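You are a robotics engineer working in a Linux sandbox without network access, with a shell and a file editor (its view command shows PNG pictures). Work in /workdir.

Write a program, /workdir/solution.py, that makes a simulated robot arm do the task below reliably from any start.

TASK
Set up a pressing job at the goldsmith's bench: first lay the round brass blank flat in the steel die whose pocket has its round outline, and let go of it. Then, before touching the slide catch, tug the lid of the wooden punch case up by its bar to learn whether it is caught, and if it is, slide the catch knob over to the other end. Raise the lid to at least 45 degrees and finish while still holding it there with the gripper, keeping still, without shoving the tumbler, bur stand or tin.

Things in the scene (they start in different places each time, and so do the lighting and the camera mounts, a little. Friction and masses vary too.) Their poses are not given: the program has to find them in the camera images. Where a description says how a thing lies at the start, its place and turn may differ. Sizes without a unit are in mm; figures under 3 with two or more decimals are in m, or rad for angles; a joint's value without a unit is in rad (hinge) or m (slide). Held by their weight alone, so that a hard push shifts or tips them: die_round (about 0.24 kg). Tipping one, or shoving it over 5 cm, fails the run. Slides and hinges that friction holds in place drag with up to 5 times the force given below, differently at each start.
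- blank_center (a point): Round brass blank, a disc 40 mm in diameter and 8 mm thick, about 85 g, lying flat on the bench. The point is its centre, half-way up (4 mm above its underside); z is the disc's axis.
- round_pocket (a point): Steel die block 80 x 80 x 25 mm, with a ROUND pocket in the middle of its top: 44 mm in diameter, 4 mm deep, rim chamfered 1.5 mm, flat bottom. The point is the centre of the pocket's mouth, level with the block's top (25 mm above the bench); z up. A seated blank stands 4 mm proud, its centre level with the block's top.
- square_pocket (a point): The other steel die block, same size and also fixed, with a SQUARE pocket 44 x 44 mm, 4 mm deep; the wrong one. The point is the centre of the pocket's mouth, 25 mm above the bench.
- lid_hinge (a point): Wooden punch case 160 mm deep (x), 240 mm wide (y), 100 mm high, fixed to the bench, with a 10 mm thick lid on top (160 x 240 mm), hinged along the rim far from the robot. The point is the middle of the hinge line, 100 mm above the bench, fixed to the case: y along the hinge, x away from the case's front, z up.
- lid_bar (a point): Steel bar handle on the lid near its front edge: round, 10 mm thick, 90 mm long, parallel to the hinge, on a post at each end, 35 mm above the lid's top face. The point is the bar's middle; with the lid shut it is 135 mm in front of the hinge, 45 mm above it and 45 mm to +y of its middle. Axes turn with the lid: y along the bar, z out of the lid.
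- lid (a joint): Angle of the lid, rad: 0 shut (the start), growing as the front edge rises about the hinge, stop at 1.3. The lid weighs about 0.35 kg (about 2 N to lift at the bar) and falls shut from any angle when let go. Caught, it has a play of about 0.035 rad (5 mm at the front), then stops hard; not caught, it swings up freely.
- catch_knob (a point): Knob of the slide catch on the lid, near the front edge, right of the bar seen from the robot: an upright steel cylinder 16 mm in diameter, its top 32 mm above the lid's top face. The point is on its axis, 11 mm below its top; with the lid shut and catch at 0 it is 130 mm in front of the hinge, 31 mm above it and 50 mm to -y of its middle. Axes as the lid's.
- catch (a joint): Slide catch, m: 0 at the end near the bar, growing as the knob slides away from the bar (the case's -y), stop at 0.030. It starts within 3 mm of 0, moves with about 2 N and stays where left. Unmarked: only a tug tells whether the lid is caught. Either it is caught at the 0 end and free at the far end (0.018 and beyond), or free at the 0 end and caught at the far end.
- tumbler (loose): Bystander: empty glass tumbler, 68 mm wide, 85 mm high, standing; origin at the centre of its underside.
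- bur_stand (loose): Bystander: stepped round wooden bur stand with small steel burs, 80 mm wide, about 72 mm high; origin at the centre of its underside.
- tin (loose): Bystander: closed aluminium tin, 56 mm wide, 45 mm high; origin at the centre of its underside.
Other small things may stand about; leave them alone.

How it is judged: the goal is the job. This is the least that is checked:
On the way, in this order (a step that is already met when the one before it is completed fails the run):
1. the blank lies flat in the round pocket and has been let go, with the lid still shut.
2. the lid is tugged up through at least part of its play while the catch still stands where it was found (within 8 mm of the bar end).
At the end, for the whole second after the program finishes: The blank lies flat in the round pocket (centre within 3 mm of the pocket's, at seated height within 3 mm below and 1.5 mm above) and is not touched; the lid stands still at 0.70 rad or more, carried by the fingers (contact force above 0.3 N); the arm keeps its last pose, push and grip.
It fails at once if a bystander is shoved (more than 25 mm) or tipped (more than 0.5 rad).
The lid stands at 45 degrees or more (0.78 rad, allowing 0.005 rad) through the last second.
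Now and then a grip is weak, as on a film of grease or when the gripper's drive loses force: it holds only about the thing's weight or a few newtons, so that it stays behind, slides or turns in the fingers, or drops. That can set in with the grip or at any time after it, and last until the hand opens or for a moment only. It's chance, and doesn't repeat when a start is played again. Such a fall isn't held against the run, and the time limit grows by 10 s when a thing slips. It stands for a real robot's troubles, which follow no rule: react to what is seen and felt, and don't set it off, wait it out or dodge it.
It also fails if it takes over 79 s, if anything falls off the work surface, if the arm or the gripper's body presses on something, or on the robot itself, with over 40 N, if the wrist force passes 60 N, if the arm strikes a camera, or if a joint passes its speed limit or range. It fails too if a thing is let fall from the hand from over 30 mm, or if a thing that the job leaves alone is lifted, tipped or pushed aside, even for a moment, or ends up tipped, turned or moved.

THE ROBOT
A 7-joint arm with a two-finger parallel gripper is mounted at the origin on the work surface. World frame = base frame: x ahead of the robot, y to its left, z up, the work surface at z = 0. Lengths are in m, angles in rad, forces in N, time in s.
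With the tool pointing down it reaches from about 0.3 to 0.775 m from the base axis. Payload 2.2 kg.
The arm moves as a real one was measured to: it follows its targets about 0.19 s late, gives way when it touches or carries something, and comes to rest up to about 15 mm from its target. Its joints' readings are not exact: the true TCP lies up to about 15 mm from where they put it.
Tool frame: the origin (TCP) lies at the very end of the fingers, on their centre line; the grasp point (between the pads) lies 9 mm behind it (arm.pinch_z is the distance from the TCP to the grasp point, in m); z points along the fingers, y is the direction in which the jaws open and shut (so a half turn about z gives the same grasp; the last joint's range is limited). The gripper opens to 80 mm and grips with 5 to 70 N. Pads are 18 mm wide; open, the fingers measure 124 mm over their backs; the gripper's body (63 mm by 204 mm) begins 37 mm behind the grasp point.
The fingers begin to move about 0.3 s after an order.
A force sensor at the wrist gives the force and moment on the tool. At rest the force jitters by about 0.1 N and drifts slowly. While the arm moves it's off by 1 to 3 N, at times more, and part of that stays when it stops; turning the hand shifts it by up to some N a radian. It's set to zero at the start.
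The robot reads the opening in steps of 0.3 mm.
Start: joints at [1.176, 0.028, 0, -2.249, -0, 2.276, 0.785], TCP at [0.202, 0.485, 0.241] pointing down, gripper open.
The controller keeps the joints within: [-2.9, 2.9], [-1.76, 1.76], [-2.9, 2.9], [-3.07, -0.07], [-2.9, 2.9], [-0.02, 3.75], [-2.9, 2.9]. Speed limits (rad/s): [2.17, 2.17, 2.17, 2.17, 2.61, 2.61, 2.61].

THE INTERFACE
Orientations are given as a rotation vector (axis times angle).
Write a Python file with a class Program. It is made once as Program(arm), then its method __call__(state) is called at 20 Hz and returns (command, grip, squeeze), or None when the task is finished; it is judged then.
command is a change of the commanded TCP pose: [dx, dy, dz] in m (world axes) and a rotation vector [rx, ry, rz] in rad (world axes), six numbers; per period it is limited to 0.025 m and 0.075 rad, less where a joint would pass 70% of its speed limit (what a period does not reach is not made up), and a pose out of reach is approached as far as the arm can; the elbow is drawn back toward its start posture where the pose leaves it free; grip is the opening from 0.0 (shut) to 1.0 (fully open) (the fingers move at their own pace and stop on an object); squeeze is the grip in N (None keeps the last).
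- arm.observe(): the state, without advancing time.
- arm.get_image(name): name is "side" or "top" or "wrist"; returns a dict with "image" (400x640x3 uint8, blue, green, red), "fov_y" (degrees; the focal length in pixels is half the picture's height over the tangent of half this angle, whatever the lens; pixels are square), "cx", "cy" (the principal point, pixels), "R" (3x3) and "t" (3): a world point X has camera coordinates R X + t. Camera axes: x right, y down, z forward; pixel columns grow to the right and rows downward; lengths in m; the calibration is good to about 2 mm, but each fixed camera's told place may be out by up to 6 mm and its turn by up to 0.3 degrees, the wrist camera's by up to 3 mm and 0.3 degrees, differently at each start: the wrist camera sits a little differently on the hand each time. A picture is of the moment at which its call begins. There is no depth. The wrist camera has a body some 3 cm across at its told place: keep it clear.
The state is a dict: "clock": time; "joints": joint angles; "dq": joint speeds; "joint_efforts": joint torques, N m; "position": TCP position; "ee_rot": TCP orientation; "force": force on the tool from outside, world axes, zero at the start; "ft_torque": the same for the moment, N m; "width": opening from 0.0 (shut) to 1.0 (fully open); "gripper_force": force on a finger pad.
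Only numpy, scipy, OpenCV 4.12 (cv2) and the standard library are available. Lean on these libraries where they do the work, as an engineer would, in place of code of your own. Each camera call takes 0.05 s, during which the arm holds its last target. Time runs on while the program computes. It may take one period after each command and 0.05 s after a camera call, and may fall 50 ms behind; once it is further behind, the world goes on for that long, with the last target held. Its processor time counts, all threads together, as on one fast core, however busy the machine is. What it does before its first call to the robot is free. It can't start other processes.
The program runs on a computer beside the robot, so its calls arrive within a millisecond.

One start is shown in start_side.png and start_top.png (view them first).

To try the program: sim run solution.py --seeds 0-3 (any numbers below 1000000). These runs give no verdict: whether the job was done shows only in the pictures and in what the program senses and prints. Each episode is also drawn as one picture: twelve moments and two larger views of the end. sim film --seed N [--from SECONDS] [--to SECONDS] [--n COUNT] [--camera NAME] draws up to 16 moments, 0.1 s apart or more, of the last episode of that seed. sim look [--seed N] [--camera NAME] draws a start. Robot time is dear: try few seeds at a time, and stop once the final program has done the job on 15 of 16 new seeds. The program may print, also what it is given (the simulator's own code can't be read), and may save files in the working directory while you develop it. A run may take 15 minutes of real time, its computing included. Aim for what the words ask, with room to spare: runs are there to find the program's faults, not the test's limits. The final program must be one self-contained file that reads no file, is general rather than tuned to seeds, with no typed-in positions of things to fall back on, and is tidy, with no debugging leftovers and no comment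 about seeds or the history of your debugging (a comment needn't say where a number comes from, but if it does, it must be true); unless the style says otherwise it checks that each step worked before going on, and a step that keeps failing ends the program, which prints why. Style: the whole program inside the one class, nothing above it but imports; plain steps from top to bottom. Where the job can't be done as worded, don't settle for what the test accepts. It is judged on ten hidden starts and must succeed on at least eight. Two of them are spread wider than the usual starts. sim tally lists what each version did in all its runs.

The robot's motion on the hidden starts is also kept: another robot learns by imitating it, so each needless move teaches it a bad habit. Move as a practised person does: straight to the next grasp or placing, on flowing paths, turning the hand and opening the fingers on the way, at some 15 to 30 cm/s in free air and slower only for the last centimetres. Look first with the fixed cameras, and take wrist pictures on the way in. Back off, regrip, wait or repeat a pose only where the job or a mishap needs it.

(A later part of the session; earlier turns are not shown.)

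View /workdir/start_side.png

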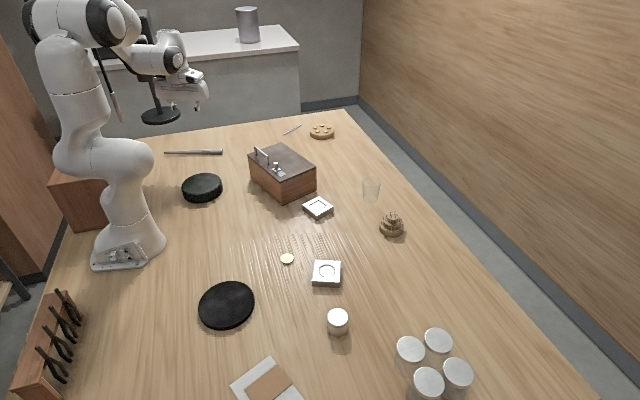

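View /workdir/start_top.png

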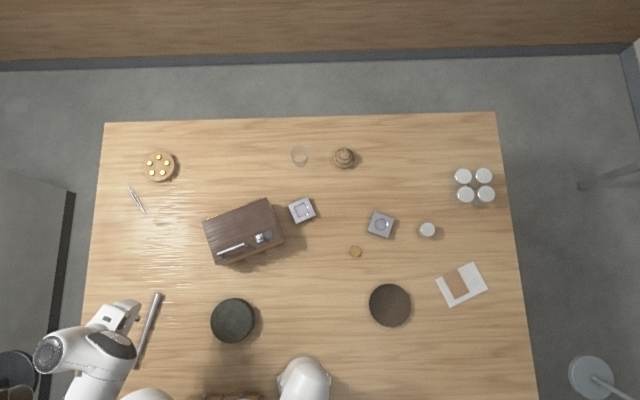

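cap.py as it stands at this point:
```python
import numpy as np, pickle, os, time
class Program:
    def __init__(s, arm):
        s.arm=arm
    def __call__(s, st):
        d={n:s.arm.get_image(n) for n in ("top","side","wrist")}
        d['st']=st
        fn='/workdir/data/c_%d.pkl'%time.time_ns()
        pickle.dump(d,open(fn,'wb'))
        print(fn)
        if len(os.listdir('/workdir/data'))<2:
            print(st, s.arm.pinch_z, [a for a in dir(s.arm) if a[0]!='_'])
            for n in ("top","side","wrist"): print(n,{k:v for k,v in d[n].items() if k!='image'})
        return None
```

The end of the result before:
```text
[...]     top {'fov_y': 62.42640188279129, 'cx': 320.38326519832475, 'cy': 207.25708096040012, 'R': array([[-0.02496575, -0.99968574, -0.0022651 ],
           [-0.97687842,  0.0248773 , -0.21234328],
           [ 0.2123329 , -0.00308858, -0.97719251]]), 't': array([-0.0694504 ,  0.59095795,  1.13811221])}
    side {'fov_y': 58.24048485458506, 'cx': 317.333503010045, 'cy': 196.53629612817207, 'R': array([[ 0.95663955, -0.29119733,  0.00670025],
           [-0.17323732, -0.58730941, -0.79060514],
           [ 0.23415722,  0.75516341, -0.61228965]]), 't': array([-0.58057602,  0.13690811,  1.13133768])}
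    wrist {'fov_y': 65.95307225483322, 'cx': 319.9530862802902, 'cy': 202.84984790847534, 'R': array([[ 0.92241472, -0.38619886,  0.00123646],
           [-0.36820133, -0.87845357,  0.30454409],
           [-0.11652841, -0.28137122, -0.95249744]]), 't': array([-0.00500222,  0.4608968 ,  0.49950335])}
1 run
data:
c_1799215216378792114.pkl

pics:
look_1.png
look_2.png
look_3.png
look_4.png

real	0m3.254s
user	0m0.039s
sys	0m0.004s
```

```bash
cd /workdir; time sim run cap.py --seeds 1-23 | grep -E "seed|pkl" | paste - - | awk '{print $2,$NF}' > idx.txt; cat idx.txt; mv data/c_1799215216378792114.pkl data/s0.pkl; while read a b; do mv $b data/s${a%:}.pkl; done < idx.txt; ls data
cat > common.py <<'E'
import numpy as np, pickle, cv2
def load(i): return pickle.load(open(f'/workdir/data/s{i}.pkl','rb'))
def proj(c,X):
    X=np.asarray(X,float); f=200/np.tan(np.radians(c['fov_y'])/2)
    p=X@c['R'].T+c['t']; return p[...,:2]/p[...,2:]*f+[c['cx'],c['cy']]
def ortho(c,z,x0=0.2,x1=0.9,y0=-0.5,y1=0.55,res=0.002):
    xs=np.arange(x1,x0,-res); ys=np.arange(y1,y0,-res)
    X,Y=np.meshgrid(xs,ys,indexing='ij')
    uv=proj(c,np.stack([X,Y,X*0+z],-1)).astype(np.float32)
    return cv2.remap(c['image'],uv[...,0],uv[...,1],cv2.INTER_CUBIC)
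E
python3 -c "
from common import *
for k in range(2):
  ims=[ortho(load(i)['top'],0.025,res=.002) for i in range(12*k,12*k+12)]
  cv2.imwrite(f'pics/m{k}.png',np.vstack([np.hstack(ims[3*r:3*r+3]) for r in range(4)]))
for i in range(6):
  d=load(i)
  for n in ('top','side','wrist'): c=d[n]; print(n,round(c['fov_y'],2),round(c['cx'],1),round(c['cy'],1),(-c['R'].T@c['t']).round(3))
"
```

View /workdir/pics/m0.png

View /workdir/pics/m1.png

```text
1: /workdir/data/c_1799215234008345160.pkl
2: /workdir/data/c_1799215234117257840.pkl
3: /workdir/data/c_1799215233906175794.pkl
4: /workdir/data/c_1799215235061148853.pkl
5: /workdir/data/c_1799215237808553453.pkl
6: /workdir/data/c_1799215237744377744.pkl
7: /workdir/data/c_1799215237442204042.pkl
8: /workdir/data/c_1799215238702236614.pkl
9: /workdir/data/c_1799215241156030692.pkl
10: /workdir/data/c_1799215242084734005.pkl
11: /workdir/data/c_1799215241598751973.pkl
12: /workdir/data/c_1799215242976254880.pkl
13: /workdir/data/c_1799215244873150046.pkl
14: /workdir/data/c_1799215245587809026.pkl
15: /workdir/data/c_1799215246182462430.pkl
16: /workdir/data/c_1799215247614136754.pkl
17: /workdir/data/c_1799215250050839273.pkl
18: /workdir/data/c_1799215250396811303.pkl
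19: /workdir/data/c_1799215250080125239.pkl
20: /workdir/data/c_1799215252497762784.pkl
21: /workdir/data/c_1799215254185942977.pkl
22: /workdir/data/c_1799215254750397335.pkl
23: /workdir/data/c_1799215255636388723.pkl
s0.pkl
s1.pkl
s10.pkl
s11.pkl
s12.pkl
s13.pkl
s14.pkl
s15.pkl
s16.pkl
s17.pkl
s18.pkl
s19.pkl
s2.pkl
s20.pkl
s21.pkl
s22.pkl
s23.pkl
s3.pkl
s4.pkl
s5.pkl
s6.pkl
s7.pkl
s8.pkl
s9.pkl
top 62.43 320.4 207.3 [ 0.334 -0.081  1.237]
side 58.24 317.3 196.5 [ 0.314 -0.943  0.805]
wrist 65.95 320.0 202.8 [0.233 0.543 0.335]
top 62.43 320.4 207.3 [ 0.316 -0.07   1.259]
side 58.24 317.3 196.5 [ 0.313 -0.928  0.82 ]
wrist 65.95 320.0 202.8 [0.233 0.543 0.335]
top 62.43 320.4 207.3 [ 0.327 -0.054  1.266]
side 58.24 317.3 196.5 [ 0.31  -0.925  0.843]
wrist 65.95 320.0 202.8 [0.233 0.543 0.335]
top 62.43 320.4 207.3 [ 0.341 -0.07   1.265]
side 58.24 317.3 196.5 [ 0.294 -0.919  0.806]
wrist 65.95 320.0 202.8 [0.233 0.543 0.335]
top 62.43 320.4 207.3 [ 0.318 -0.083  1.26 ]
side 58.24 317.3 196.5 [ 0.329 -0.957  0.835]
wrist 65.95 320.0 202.8 [0.233 0.543 0.335]
top 62.43 320.4 207.3 [ 0.327 -0.059  1.249]
side 58.24 317.3 196.5 [ 0.296 -0.931  0.824]
wrist 65.95 320.0 202.8 [0.233 0.543 0.335]

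real	0m25.887s
user	0m0.052s
sys	0m0.004s
```

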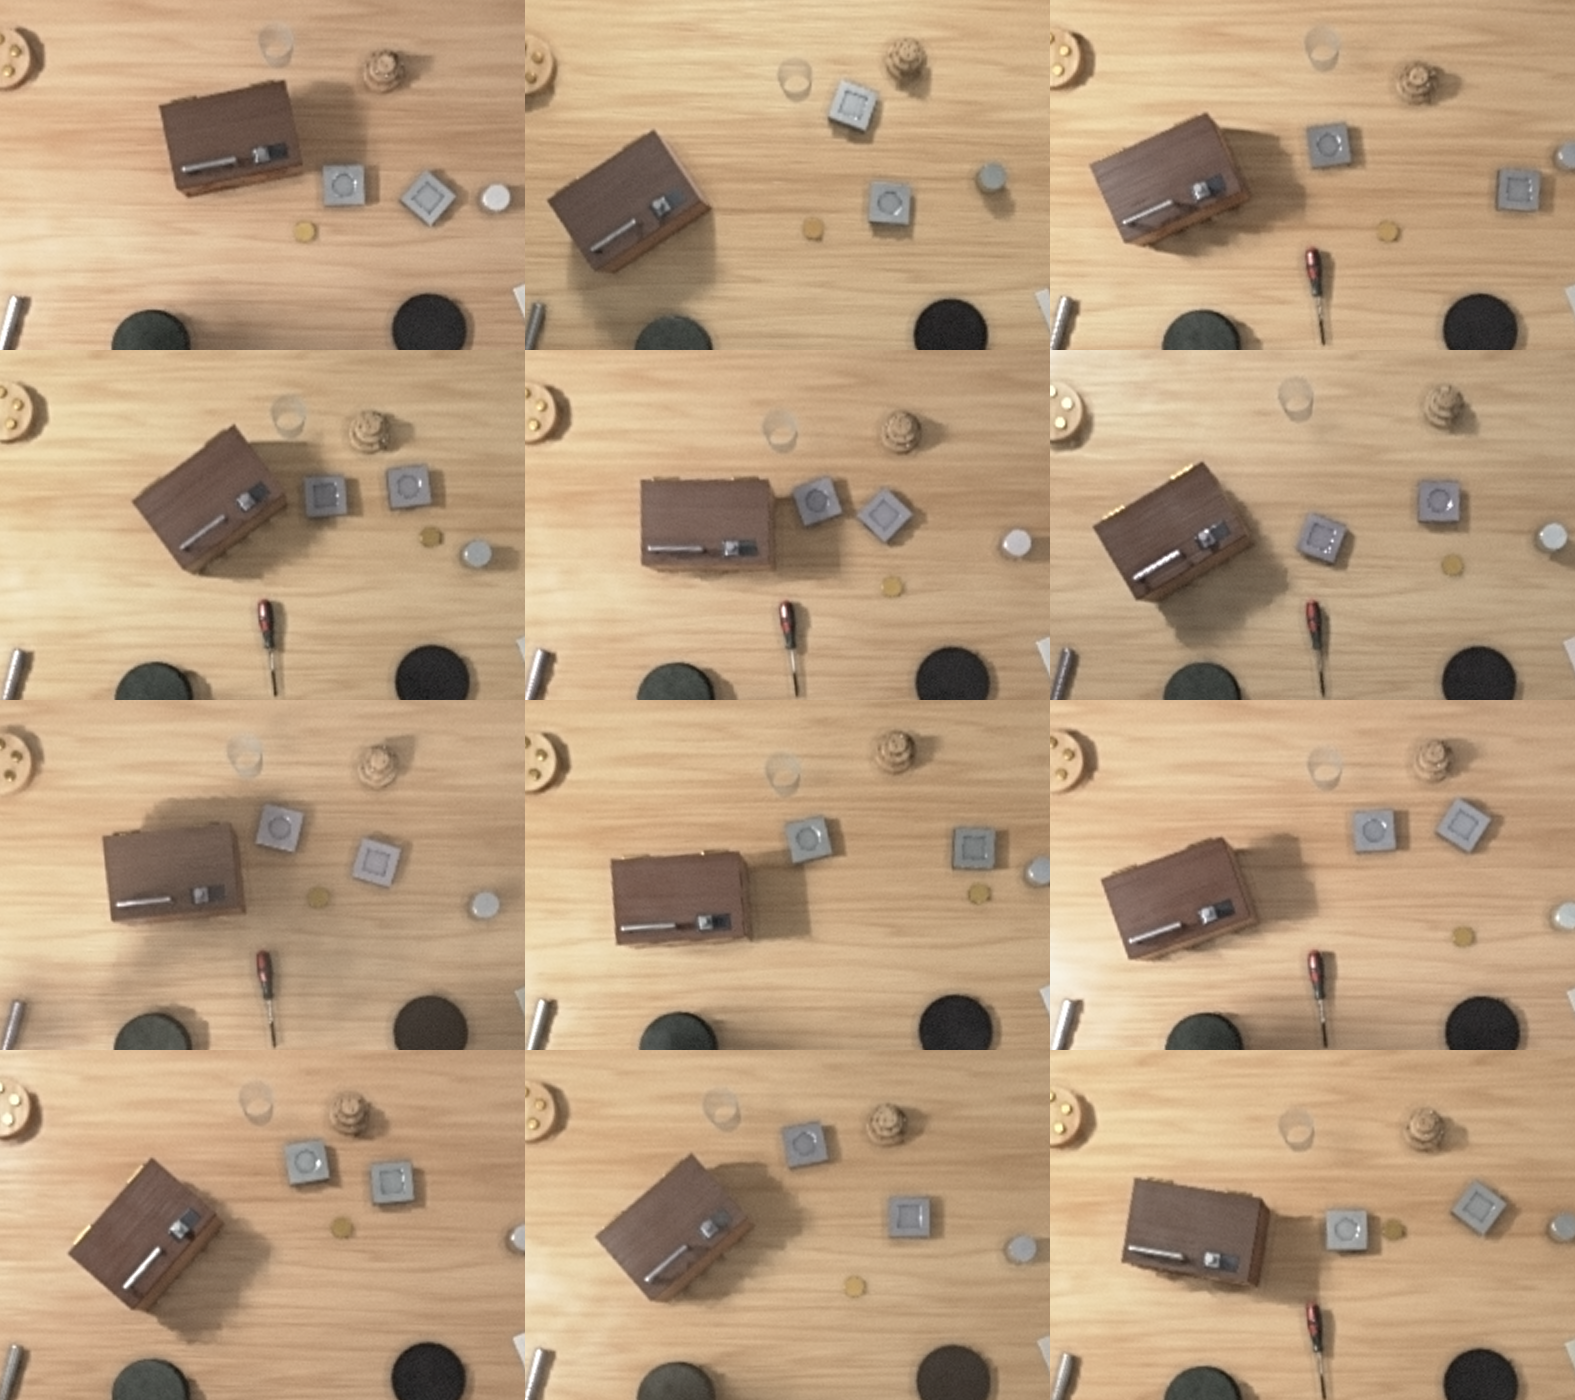

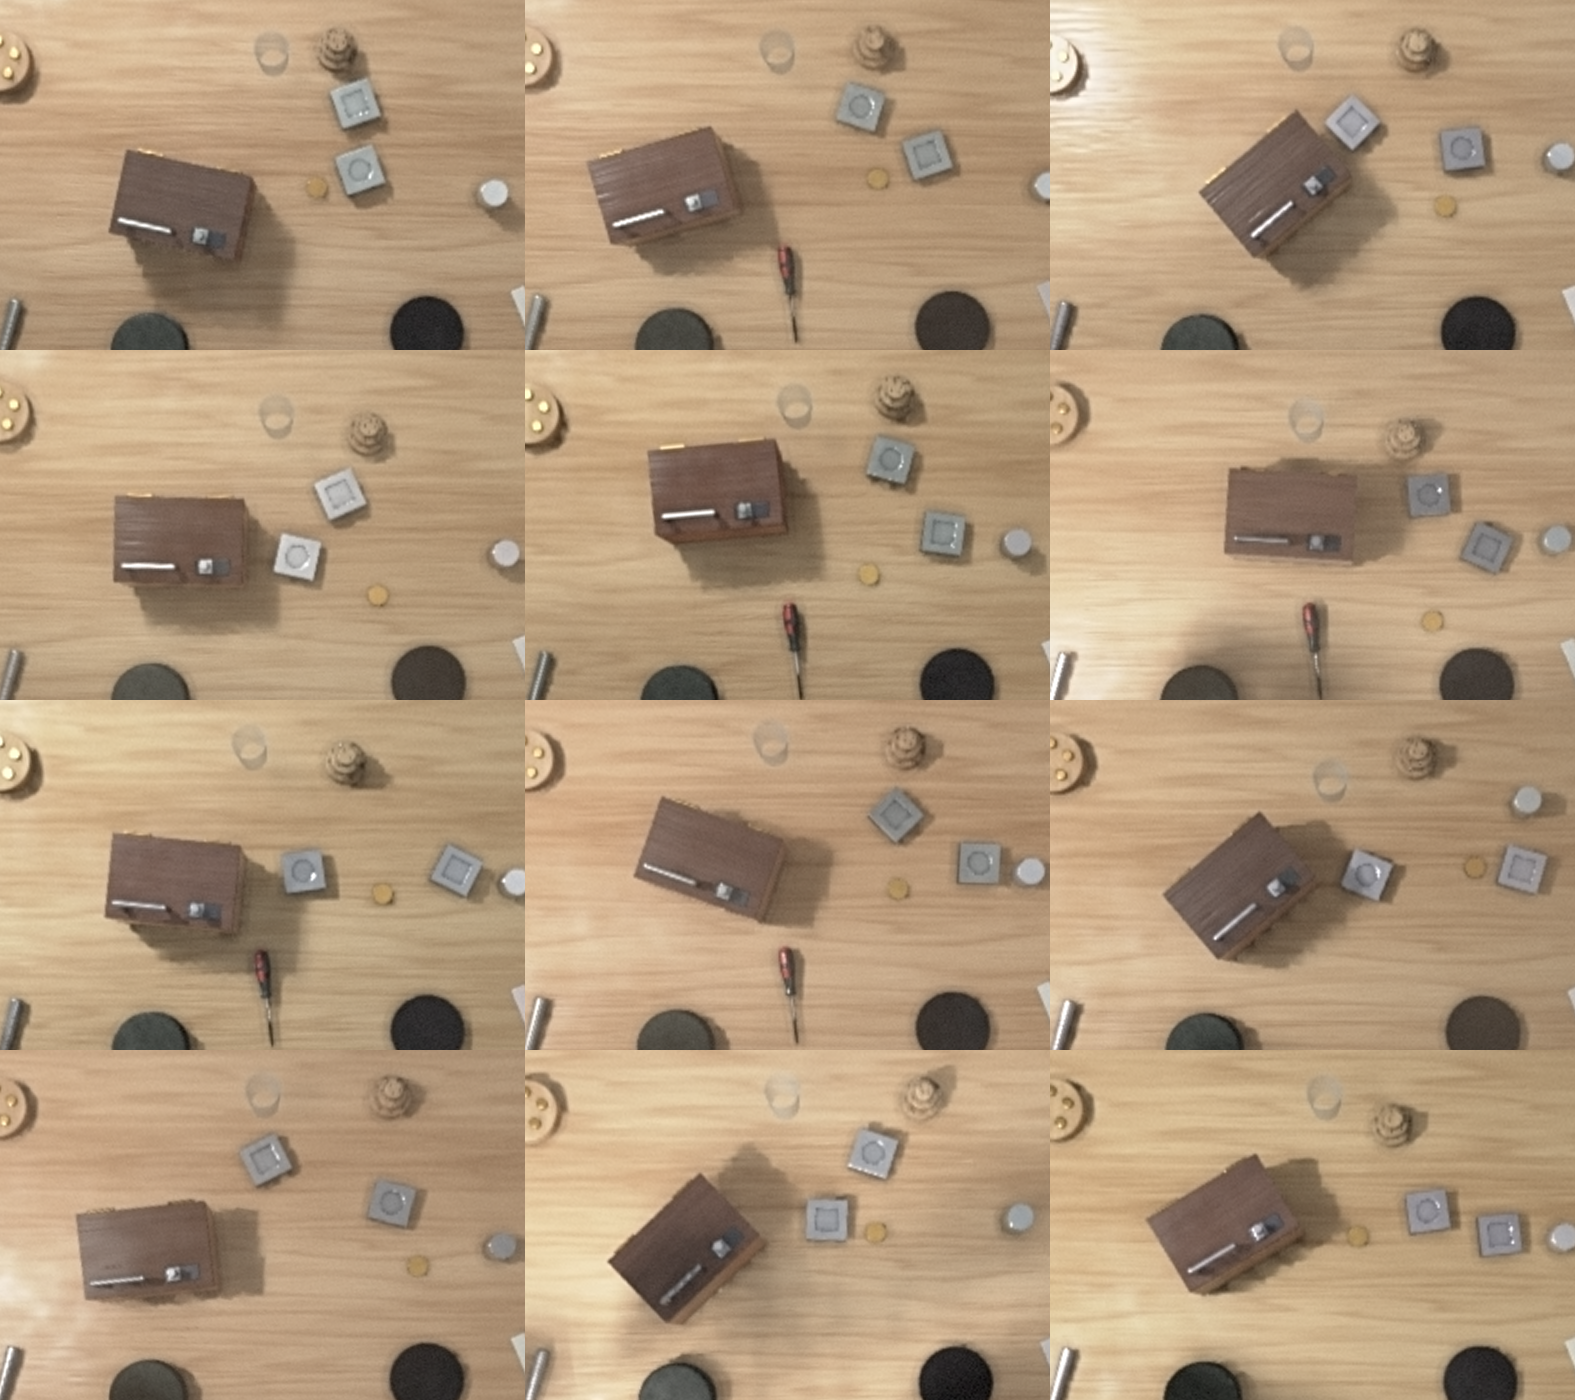

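```bash
cd /workdir; python3 -c "
from common import *
d=load(3)
cv2.imwrite('pics/a.png',np.vstack([cv2.resize(d[n]['image'],None,fx=2.4,fy=2.4,interpolation=cv2.INTER_CUBIC) for n in ('top','side')]))
ims=[ortho(load(i)['side'],0.025,res=.002) for i in range(12,24)]
cv2.imwrite(f'pics/m0.png',np.vstack([np.hstack(ims[3*r:3*r+3]) for r in range(4)]))
"
```

View /workdir/pics/a.png

View /workdir/pics/m0.png

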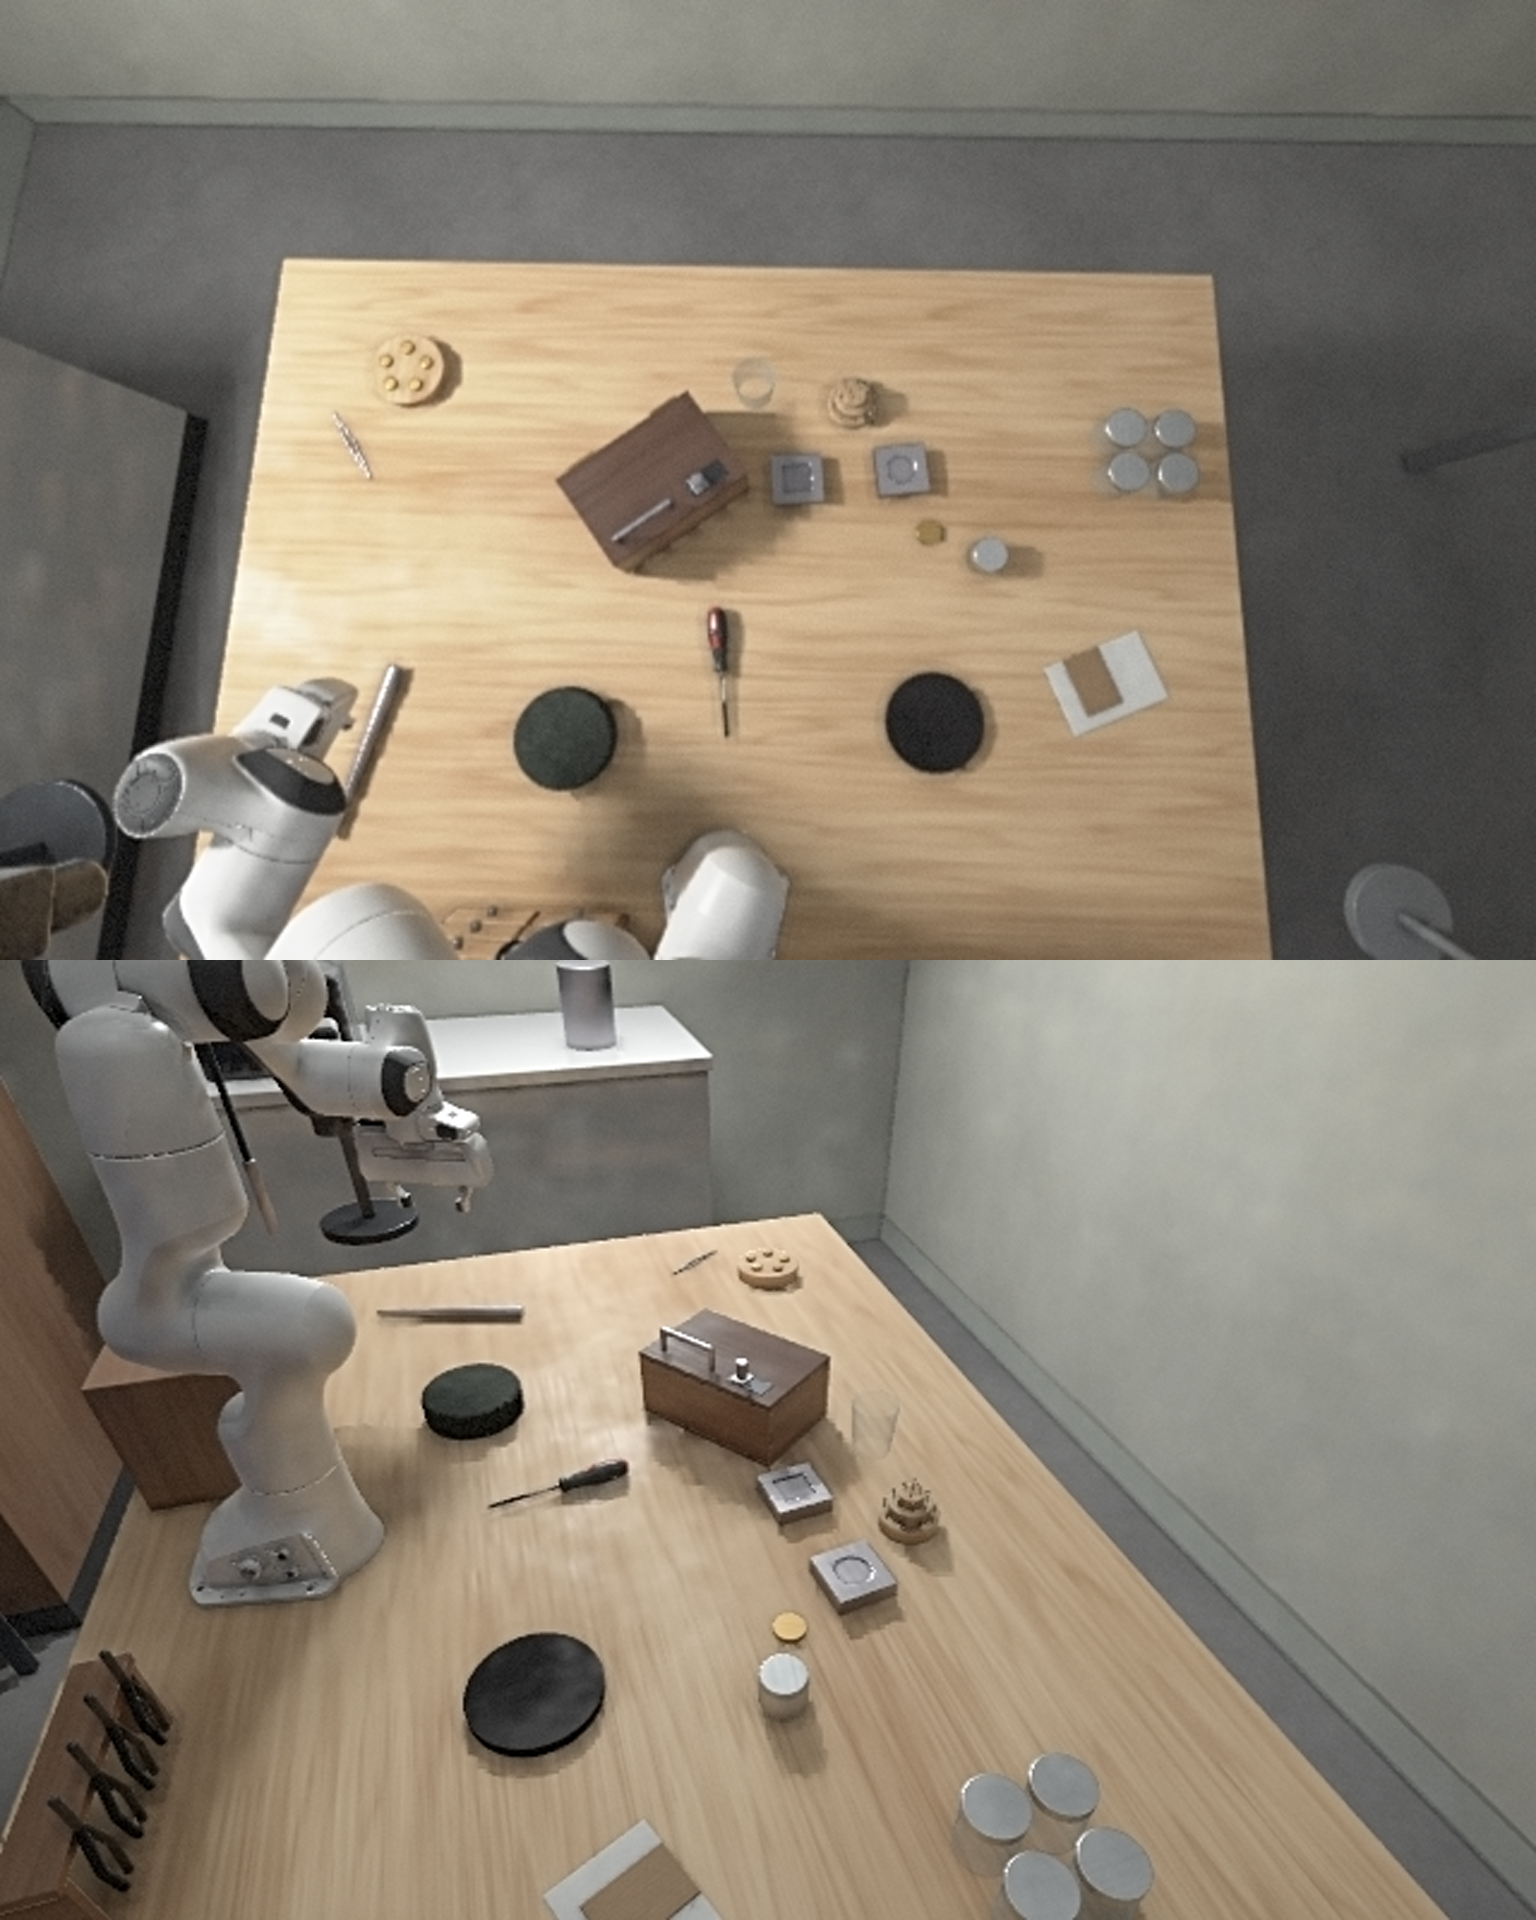

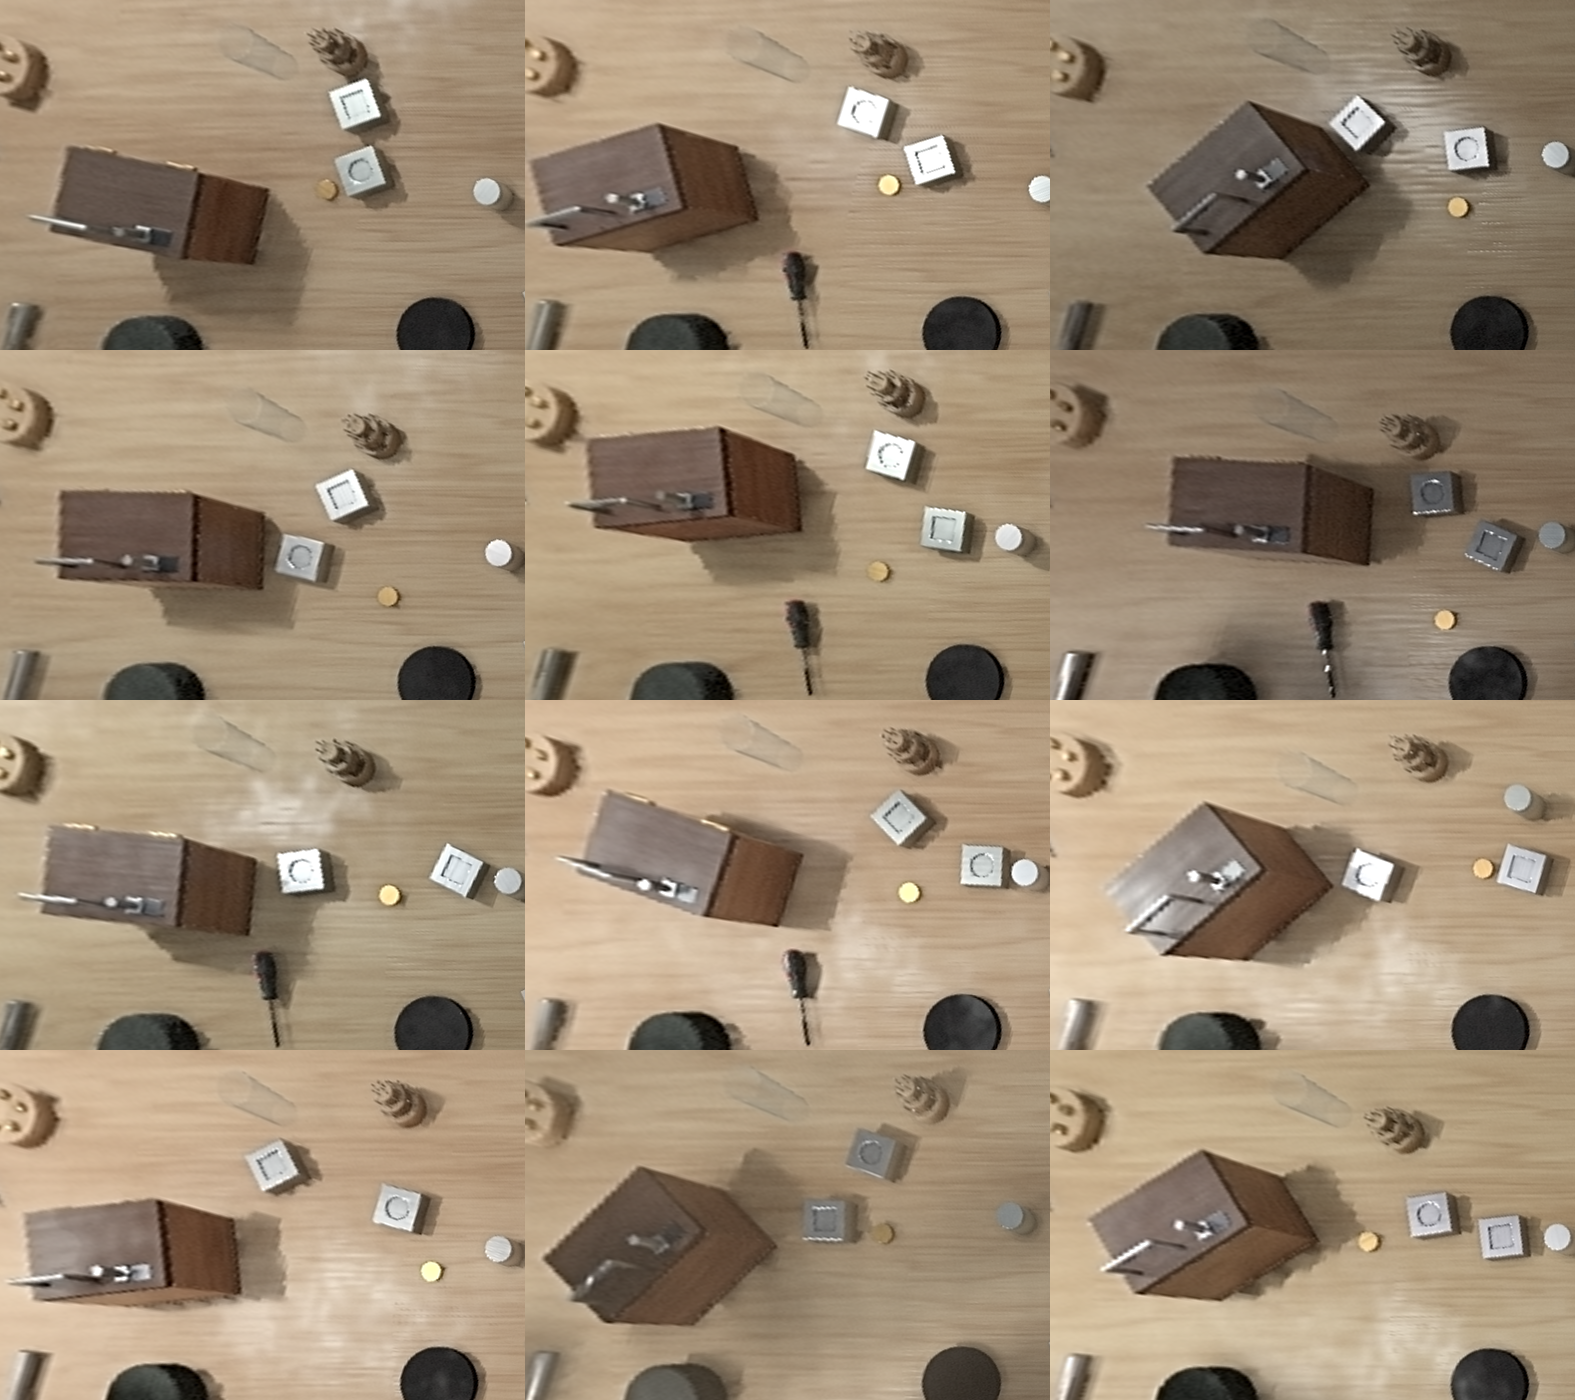

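```bash
cd /workdir; cat > t1.py <<'E'
from common import *
rows=[]
for i in (0,3,4,14,17,22):
    im=ortho(load(i)['top'],0.025,x0=.25,x1=.95,y0=-.6,y1=.55,res=.0025).astype(np.float32)+2
    L=np.log(cv2.GaussianBlur(im,(0,0),1))
    L-=np.median(L.reshape(-1,3),0)
    warm=L[...,2]-L[...,0]; red=L[...,2]-L[...,1]; 
    g=lambda a,s:cv2.applyColorMap(np.clip(128+a*s,0,255).astype(np.uint8),cv2.COLORMAP_TURBO)
    rows.append(np.hstack([g(warm,250),g(red-0.35*warm,800),g(L[...,1],120)]))
cv2.imwrite('pics/a.png',np.vstack(rows))
E
python3 t1.py
```

View /workdir/pics/a.png

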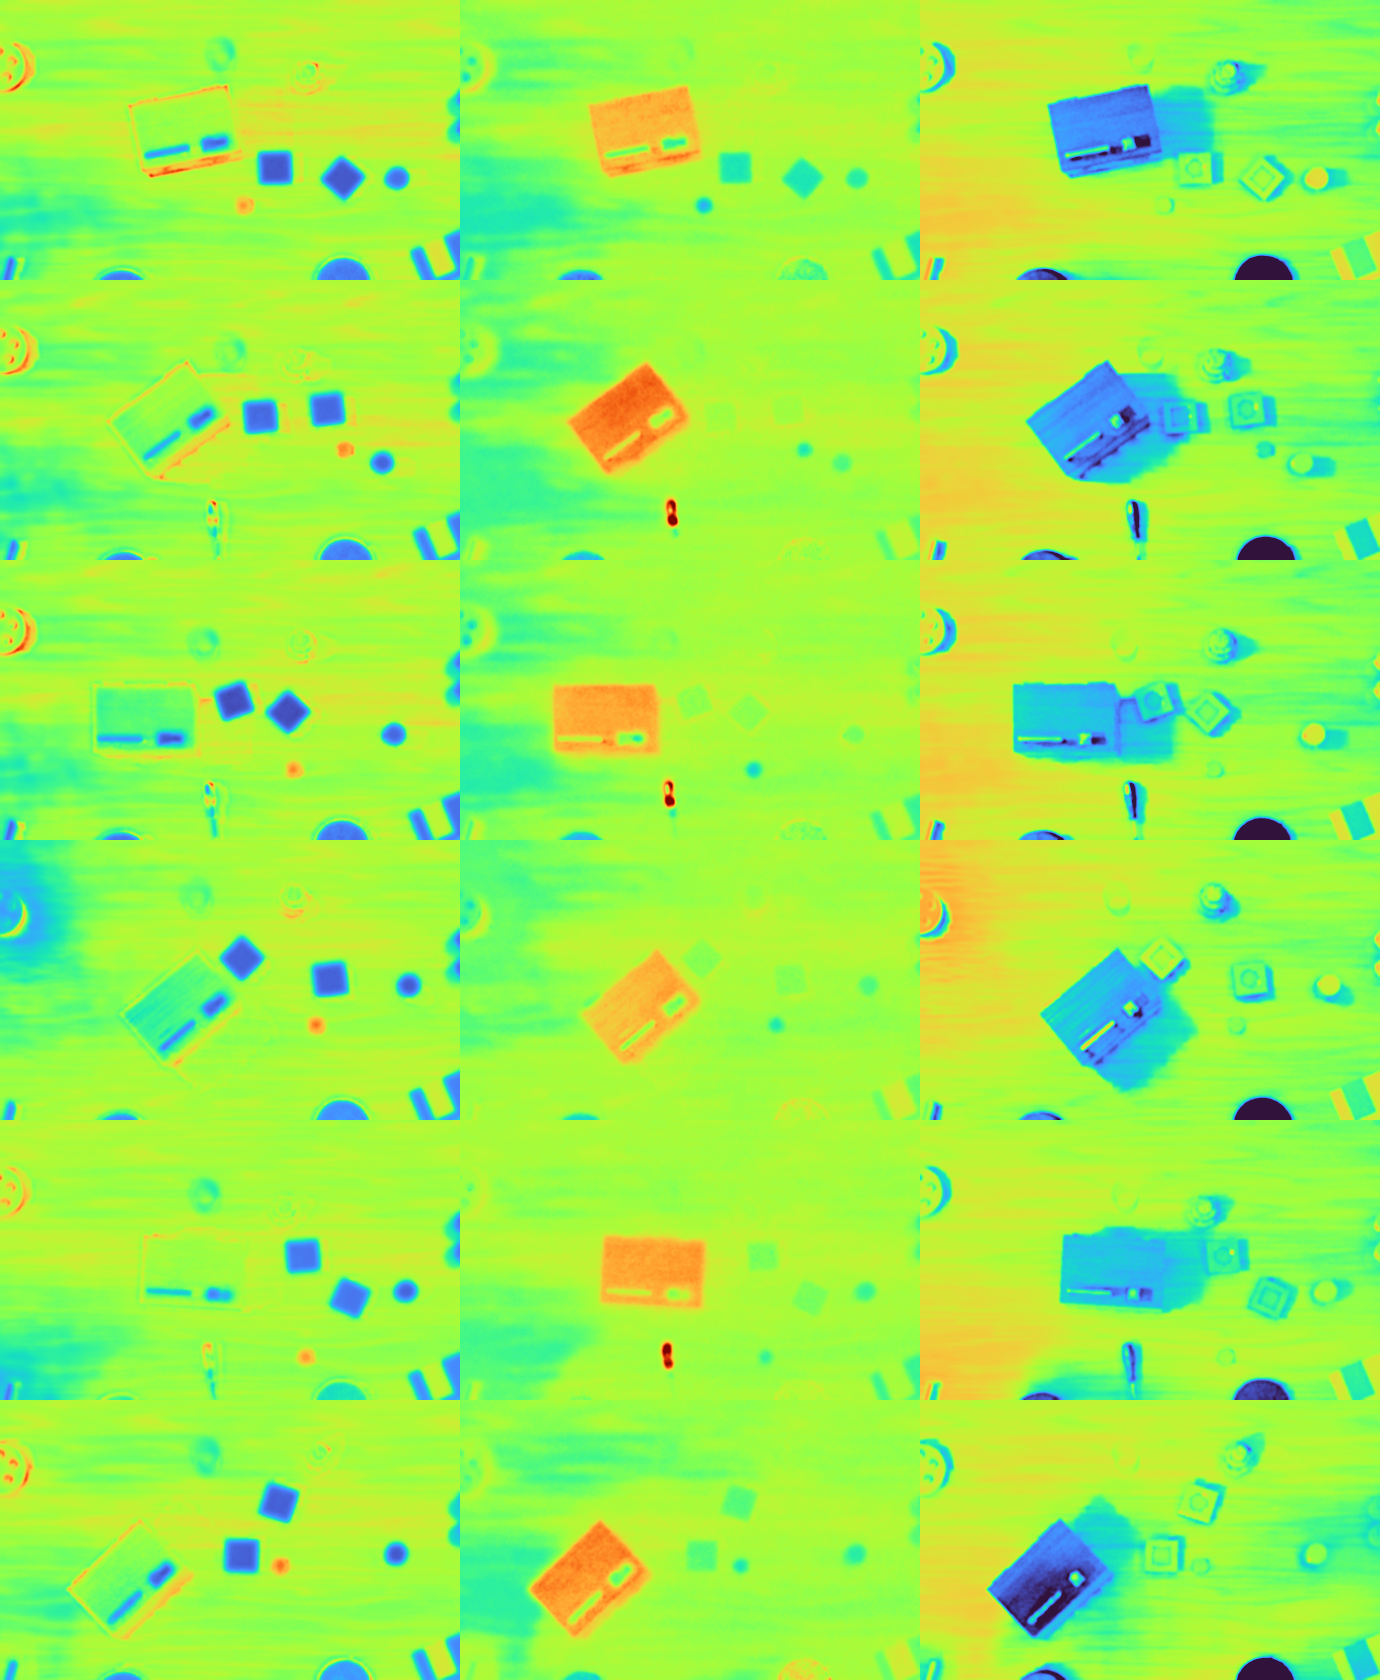

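```bash
cd /workdir; cat > vis.py <<'E'
import numpy as np, cv2
from scipy import ndimage, optimize
from scipy.spatial.transform import Rotation
class V:
    CELL = 0.0025
    @staticmethod
    def focal(cam):
        return cam["image"].shape[0] / 2 / np.tan(np.radians(cam["fov_y"]) / 2)
    def project(self, cam, points):
        p = np.asarray(points) @ cam["R"].T + cam["t"]
        return p[..., :2] / p[..., 2:] * self.focal(cam) + [cam["cx"], cam["cy"]]
    def lift(self, cam, point, z):
        eye = -cam["R"].T @ cam["t"]
        return eye + (point - eye) * (z - eye[2]) / (point[2] - eye[2])
    def plan_view(self, cam, z, xs, ys):
        grid = np.stack(np.meshgrid(xs, ys, [z], indexing="ij"), -1)[:, :, 0]
        uv = self.project(cam, grid).astype(np.float32)
        img = cv2.remap(cam["image"], uv, None, cv2.INTER_LINEAR, borderMode=cv2.BORDER_REPLICATE)
        return grid, img
    def colours(self, img):
        log = np.log(cv2.GaussianBlur(img.astype(np.float32), (0, 0), 0.8) + 4)
        log -= np.median(log[::4, ::4], axis=(0, 1))
        warm = log[..., 2] - log[..., 0]
        return warm, log[..., 2] - log[..., 1] - 0.35 * warm, log[..., 1]
    def blob(self, field, half, rim, yaw=None):
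        n = int((np.max(half) * (1 if yaw is None else 1.42) + rim) / self.CELL) + 1
        x, y = np.mgrid[-n:n + 1, -n:n + 1] * self.CELL
        if yaw is None:
            d = np.hypot(x, y) - half
        else:
            c, s = np.cos(yaw), np.sin(yaw)
            d = np.maximum(abs(c * x + s * y) - half[0], abs(c * y - s * x) - half[1])
        inside, ring = d <= 0, (d > 0) & (d <= rim)
        return cv2.filter2D(field, -1, (inside / inside.sum() - ring / ring.sum()).astype(np.float32))
    def survey(self, top):
        xs, ys = np.arange(0.2, 0.95, self.CELL), np.arange(-0.65, 0.65, self.CELL)
        grid, img = self.plan_view(top, 0.02, xs, ys)
        warm, red, light = self.colours(img)
        out={}
        free = np.ones(warm.shape, bool)
        def take(score, r):
            i = np.unravel_index(np.argmax(np.where(free, score, -9)), score.shape)
            free[np.linalg.norm(grid - grid[i], axis=2) < r] = False
            return i, grid[i], score[i]
        mask = cv2.morphologyEx((red > 0.055).astype(np.uint8), cv2.MORPH_OPEN, np.ones((5, 5)))
        hull = cv2.convexHull(max(cv2.findContours(mask, cv2.RETR_EXTERNAL, cv2.CHAIN_APPROX_NONE)[0], key=cv2.contourArea))
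        (col, row), size, ang = cv2.minAreaRect(hull)
        yaw = np.radians(90 - ang) + (np.pi / 2 if size[0] > size[1] else 0)
        c = self.lift(top, grid[round(row), round(col)], 0.08)
        if np.cos(yaw - np.arctan2(c[1], c[0])) < 0: yaw += np.pi
        out['case'] = (c, (yaw+np.pi)%(2*np.pi)-np.pi, np.array(size)*self.CELL)
        free &= cv2.dilate(cv2.fillConvexPoly(np.zeros_like(mask), hull, 1), np.ones((9, 9))) == 0
        steel = np.clip(-warm, 0, 0.45) * (light > -1.2)
        yaws = np.radians(np.arange(0, 90, 10))
        sq = np.stack([self.blob(steel, (0.041, 0.041), 0.01, a) for a in yaws])
        best = sq.max(0)
        rd = self.blob(steel, 0.03, 0.01)
        out['dies']=[]
        for _ in range(2):
            i, p, s = take(2*best - self.blob(steel,0.046,0.01), 0.058)
            out['dies'].append((p, yaws[sq[:, i[0], i[1]].argmax()], s))
        i,p,s=take(2*best - self.blob(steel,0.046,0.01), 0.0); out['next']=s
        i,p,s = take(self.blob(np.clip(np.minimum(warm, -3*red), 0, None), 0.018, 0.012), 0.03)
        out['blank']=(self.lift(top,p,.008),s,take(self.blob(np.clip(np.minimum(warm, -3*red), 0, None), 0.018, 0.012), 0.0)[2])
        self.dbg=(grid,img,warm,red,light,free)
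        return out
E
cat > t2.py <<'E'
from common import *; from vis import V; import time
v=V(); ims=[]
for i in range(24):
    d=load(i); t=time.time(); o=v.survey(d['top']); t=time.time()-t
    print(i,round(t,2),o['case'][0][:2].round(3),np.degrees(o['case'][1]).round(),o['case'][2].round(3),[(a[0][:2].round(3).tolist(),round(float(a[2]),2)) for a in o['dies']],round(o['next'],2),o['blank'][0][:2].round(3),np.round(o['blank'][1:],3))
E
python3 t2.py
```

```text
0 0.15 [0.668 0.063] 11.0 [0.068 0.186] [([0.533, -0.138], 0.32), ([0.505, -0.308], 0.3)] 0.18 [ 0.439 -0.06 ] [0.113 0.05 ]
1 0.16 [0.498 0.37 ] 35.0 [0.112 0.193] [([0.495, -0.18], 0.31), ([0.69, -0.108], 0.29)] 0.19 [ 0.446 -0.025] [0.039 0.016]
2 0.21 [0.53  0.273] 25.0 [0.194 0.225] [([0.523, -0.388], 0.31), ([0.61, -0.008], 0.29)] 0.18 [ 0.439 -0.126] [0.074 0.04 ]
3 0.17 [0.588 0.118] 37.0 [0.187 0.254] [([0.61, -0.1], 0.29), ([0.63, -0.268], 0.28)] 0.16 [ 0.529 -0.312] [0.084 0.045]
4 0.12 [0.563 0.172] 0.0 [0.247 0.127] [([0.6, -0.033], 0.32), ([0.573, -0.17], 0.31)] 0.19 [ 0.429 -0.186] [0.101 0.046]
5 0.12 [0.522 0.287] 30.0 [0.189 0.257] [([0.6, -0.228], 0.29), ([0.525, 0.007], 0.28)] 0.16 [ 0.471 -0.257] [0.085 0.01 ]
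6 0.13 [0.367 0.022] -85.0 [0.061 0.026] [([0.648, -0.008], 0.26), ([0.578, -0.203], 0.26)] 0.13 [ 0.509 -0.088] [0.095 0.045]
7 0.15 [0.496 0.227] 4.0 [0.165 0.26 ] [([0.623, -0.015], 0.31), ([0.608, -0.35], 0.31)] 0.19 [ 0.517 -0.36 ] [0.106 0.049]
8 0.13 [0.497 0.278] 19.0 [0.171 0.255] [([0.643, -0.098], 0.32), ([0.653, -0.278], 0.32)] 0.16 [ 0.428 -0.277] [0.12  0.054]
9 0.12 [0.496 0.268] 51.0 [0.174 0.183] [([0.678, -0.063], 0.32), ([0.638, -0.235], 0.31)] 0.19 [ 0.547 -0.133] [0.126 0.009]
10 0.21 [0.571 0.232] 61.0 [0.111 0.167] [([0.715, -0.01], 0.31), ([0.57, -0.22], 0.3)] 0.16 [ 0.428 -0.108] [0.081 0.041]
11 0.17 [0.506 0.125] 82.0 [0.026 0.153] [([0.543, -0.043], 0.34), ([0.588, -0.31], 0.32)] 0.19 [ 0.545 -0.136] [0.117 0.022]
12 0.15 [0.501 0.049] 81.0 [0.014 0.049] [([0.563, -0.17], 0.29), ([0.695, -0.16], 0.29)] 0.17 [ 0.527 -0.083] [0.063 0.032]
13 0.13 [0.521 0.256] 18.0 [0.167 0.254] [([0.593, -0.255], 0.29), ([0.69, -0.123], 0.27)] 0.16 [ 0.544 -0.156] [0.086 0.006]
14 0.13 [0.593 0.035] -85.0 [0.12  0.066] [([0.605, -0.275], 0.29), ([0.658, -0.055], 0.28)] 0.17 [ 0.491 -0.242] [0.069 0.013]
15 0.18 [0.508 0.166] -1.0 [0.225 0.164] [([0.488, -0.043], 0.27), ([0.613, -0.13], 0.25)] 0.16 [ 0.411 -0.209] [0.053 0.029]
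16 0.21 [0.603 0.15 ] 4.0 [0.191 0.269] [([0.683, -0.18], 0.31), ([0.535, -0.288], 0.3)] 0.17 [ 0.451 -0.14 ] [0.084 0.028]
17 0.21 [0.574 0.061] -2.0 [0.245 0.131] [([0.613, -0.208], 0.26), ([0.508, -0.325], 0.26)] 0.17 [ 0.358 -0.217] [0.059 0.023]
18 0.13 [0.528 0.191] -5.0 [0.257 0.169] [([0.558, -0.058], 0.3), ([0.563, -0.365], 0.29)] 0.16 [ 0.512 -0.219] [0.05 0.01]
19 0.18 [0.585 0.134] -23.0 [0.192 0.121] [([0.578, -0.36], 0.29), ([0.673, -0.193], 0.29)] 0.17 [ 0.524 -0.196] [0.094 0.041]
20 0.13 [0.528 0.138] 77.0 [0.115 0.25 ] [([0.553, -0.083], 0.32), ([0.565, -0.395], 0.27)] 0.16 [ 0.567 -0.3  ] [0.044 0.036]
21 0.13 [0.493 0.142] 0.0 [0.01  0.015] [([0.683, 0.02], 0.27), ([0.598, -0.235], 0.26)] 0.17 [ 0.471 -0.287] [0.088 0.048]
22 0.13 [0.489 0.212] 44.0 [0.186 0.251] [([0.563, -0.053], 0.29), ([0.695, -0.145], 0.29)] 0.16 [ 0.54  -0.151] [0.081 0.05 ]
23 0.12 [0.54  0.187] 32.0 [0.186 0.256] [([0.58, -0.205], 0.31), ([0.533, -0.35], 0.31)] 0.15 [ 0.529 -0.065] [0.065 0.031]
```

```bash
cd /workdir; python3 - <<'E'
s=open('vis.py').read()
a=s.index("        mask = cv2.morph"); b=s.index("        steel = np.clip")
s=s[:a]+'''        free &= np.hypot(grid[...,0],grid[...,1])<0.85
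        g2, im2 = self.plan_view(top, 0.11, xs[::2], ys[::2])
        w2, r2, l2 = self.colours(im2)
        wood = np.clip(r2, -0.02, 0.08) * (l2>-2.0)
        yaws = np.radians(np.arange(-90, 90, 6))
        sc = np.stack([self.blob(wood, (0.082/2, 0.122/2), 0.012, a) for a in yaws])
        k, i, j = np.unravel_index(sc.argmax(), sc.shape)
        c, yaw = g2[i, j], yaws[k]
        out['case'] = (c, yaw, sc.max())
        loc = (grid - self.lift(top,c,0.02)) @ Rotation.from_euler('z', yaw).as_matrix()
        free &= (abs(loc[...,0])>0.09)|(abs(loc[...,1])>0.13)
'''+s[b:]
a=s.index("        i,p,s = take(self.blob(np.clip(np.min"); b=s.index("        self.dbg")
s=s[:a]+'''        br=np.minimum(self.blob(warm, 0.018, 0.012), -3*self.blob(red, 0.018, 0.012))
        i,p,s=take(br,0.03)
        out['blank']=(self.lift(top,p,.008),s,take(br, 0.0)[2])
'''+s[b:]
open('vis.py','w').write(s)
E
python3 t2.py
```

```text
0 0.34 [0.6   0.075] 12.0 0.032 [([0.533, -0.138], 0.32), ([0.505, -0.308], 0.3)] 0.18 [ 0.436 -0.065] [0.089 0.026]
1 0.26 [0.475 0.315] 30.0 0.032 [([0.495, -0.18], 0.31), ([0.69, -0.108], 0.29)] 0.19 [ 0.446 -0.025] [0.042 0.025]
2 0.2 [0.525 0.285] 24.0 0.037 [([0.523, -0.388], 0.31), ([0.61, -0.008], 0.29)] 0.18 [ 0.439 -0.126] [0.074 0.034]
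3 0.19 [0.585 0.115] 36.0 0.053 [([0.61, -0.1], 0.29), ([0.63, -0.268], 0.28)] 0.16 [ 0.529 -0.312] [0.085 0.036]
4 0.19 [0.535 0.17 ] 0.0 0.043 [([0.6, -0.033], 0.32), ([0.573, -0.17], 0.31)] 0.19 [ 0.429 -0.186] [0.097 0.03 ]
5 0.2 [0.52 0.28] 30.0 0.048 [([0.6, -0.228], 0.29), ([0.525, 0.007], 0.28)] 0.16 [ 0.471 -0.257] [0.081 0.052]
6 0.19 [0.535 0.185] 6.0 0.029 [([0.648, -0.008], 0.26), ([0.578, -0.203], 0.26)] 0.13 [ 0.509 -0.085] [0.087 0.021]
7 0.19 [0.49 0.22] 6.0 0.058 [([0.623, -0.015], 0.31), ([0.608, -0.35], 0.31)] 0.19 [ 0.514 -0.355] [0.088 0.034]
8 0.21 [0.49 0.27] 18.0 0.056 [([0.643, -0.098], 0.32), ([0.653, -0.278], 0.32)] 0.16 [ 0.428 -0.277] [0.11  0.031]
9 0.2 [0.515 0.235] 48.0 0.042 [([0.678, -0.063], 0.32), ([0.638, -0.235], 0.31)] 0.19 [ 0.547 -0.133] [0.102 0.033]
10 0.2 [0.525 0.23 ] 36.0 0.035 [([0.715, -0.01], 0.31), ([0.57, -0.22], 0.3)] 0.16 [ 0.428 -0.108] [0.07  0.024]
11 0.2 [0.52 0.23] -12.0 0.026 [([0.543, -0.043], 0.34), ([0.588, -0.31], 0.32)] 0.19 [ 0.545 -0.141] [0.109 0.028]
12 0.2 [0.475 0.165] -12.0 0.027 [([0.563, -0.17], 0.29), ([0.695, -0.16], 0.29)] 0.17 [ 0.529 -0.083] [0.066 0.042]
13 0.2 [0.515 0.25 ] 18.0 0.036 [([0.593, -0.255], 0.29), ([0.69, -0.123], 0.27)] 0.16 [ 0.542 -0.163] [0.059 0.04 ]
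14 0.2 [0.515 0.085] 42.0 0.035 [([0.605, -0.275], 0.29), ([0.658, -0.055], 0.28)] 0.17 [ 0.491 -0.242] [0.067 0.043]
15 0.21 [0.505 0.17 ] 0.0 0.042 [([0.488, -0.043], 0.27), ([0.613, -0.13], 0.25)] 0.16 [ 0.411 -0.209] [0.054 0.033]
16 0.2 [0.595 0.145] 6.0 0.049 [([0.683, -0.18], 0.31), ([0.535, -0.288], 0.3)] 0.17 [ 0.454 -0.138] [0.073 0.041]
17 0.2 [0.555 0.06 ] 0.0 0.041 [([0.613, -0.208], 0.26), ([0.508, -0.325], 0.26)] 0.17 [ 0.36  -0.217] [0.053 0.025]
18 0.21 [0.52 0.18] -6.0 0.058 [([0.558, -0.058], 0.3), ([0.563, -0.365], 0.29)] 0.16 [ 0.514 -0.219] [0.05  0.035]
19 0.21 [0.565 0.16 ] -18.0 0.033 [([0.578, -0.36], 0.29), ([0.673, -0.193], 0.29)] 0.17 [ 0.524 -0.201] [0.083 0.034]
20 0.2 [0.515 0.15 ] 42.0 0.032 [([0.553, -0.083], 0.32), ([0.565, -0.395], 0.27)] 0.16 [ 0.57 -0.3 ] [0.05  0.027]
21 0.2 [0.485 0.23 ] 6.0 0.027 [([0.683, 0.02], 0.27), ([0.598, -0.235], 0.26)] 0.17 [ 0.471 -0.287] [0.082 0.022]
22 0.2 [0.49  0.205] 42.0 0.048 [([0.563, -0.053], 0.29), ([0.695, -0.145], 0.29)] 0.16 [ 0.54  -0.151] [0.081 0.034]
23 0.2 [0.535 0.185] 30.0 0.055 [([0.58, -0.205], 0.31), ([0.533, -0.35], 0.31)] 0.15 [ 0.532 -0.065] [0.069 0.039]
```

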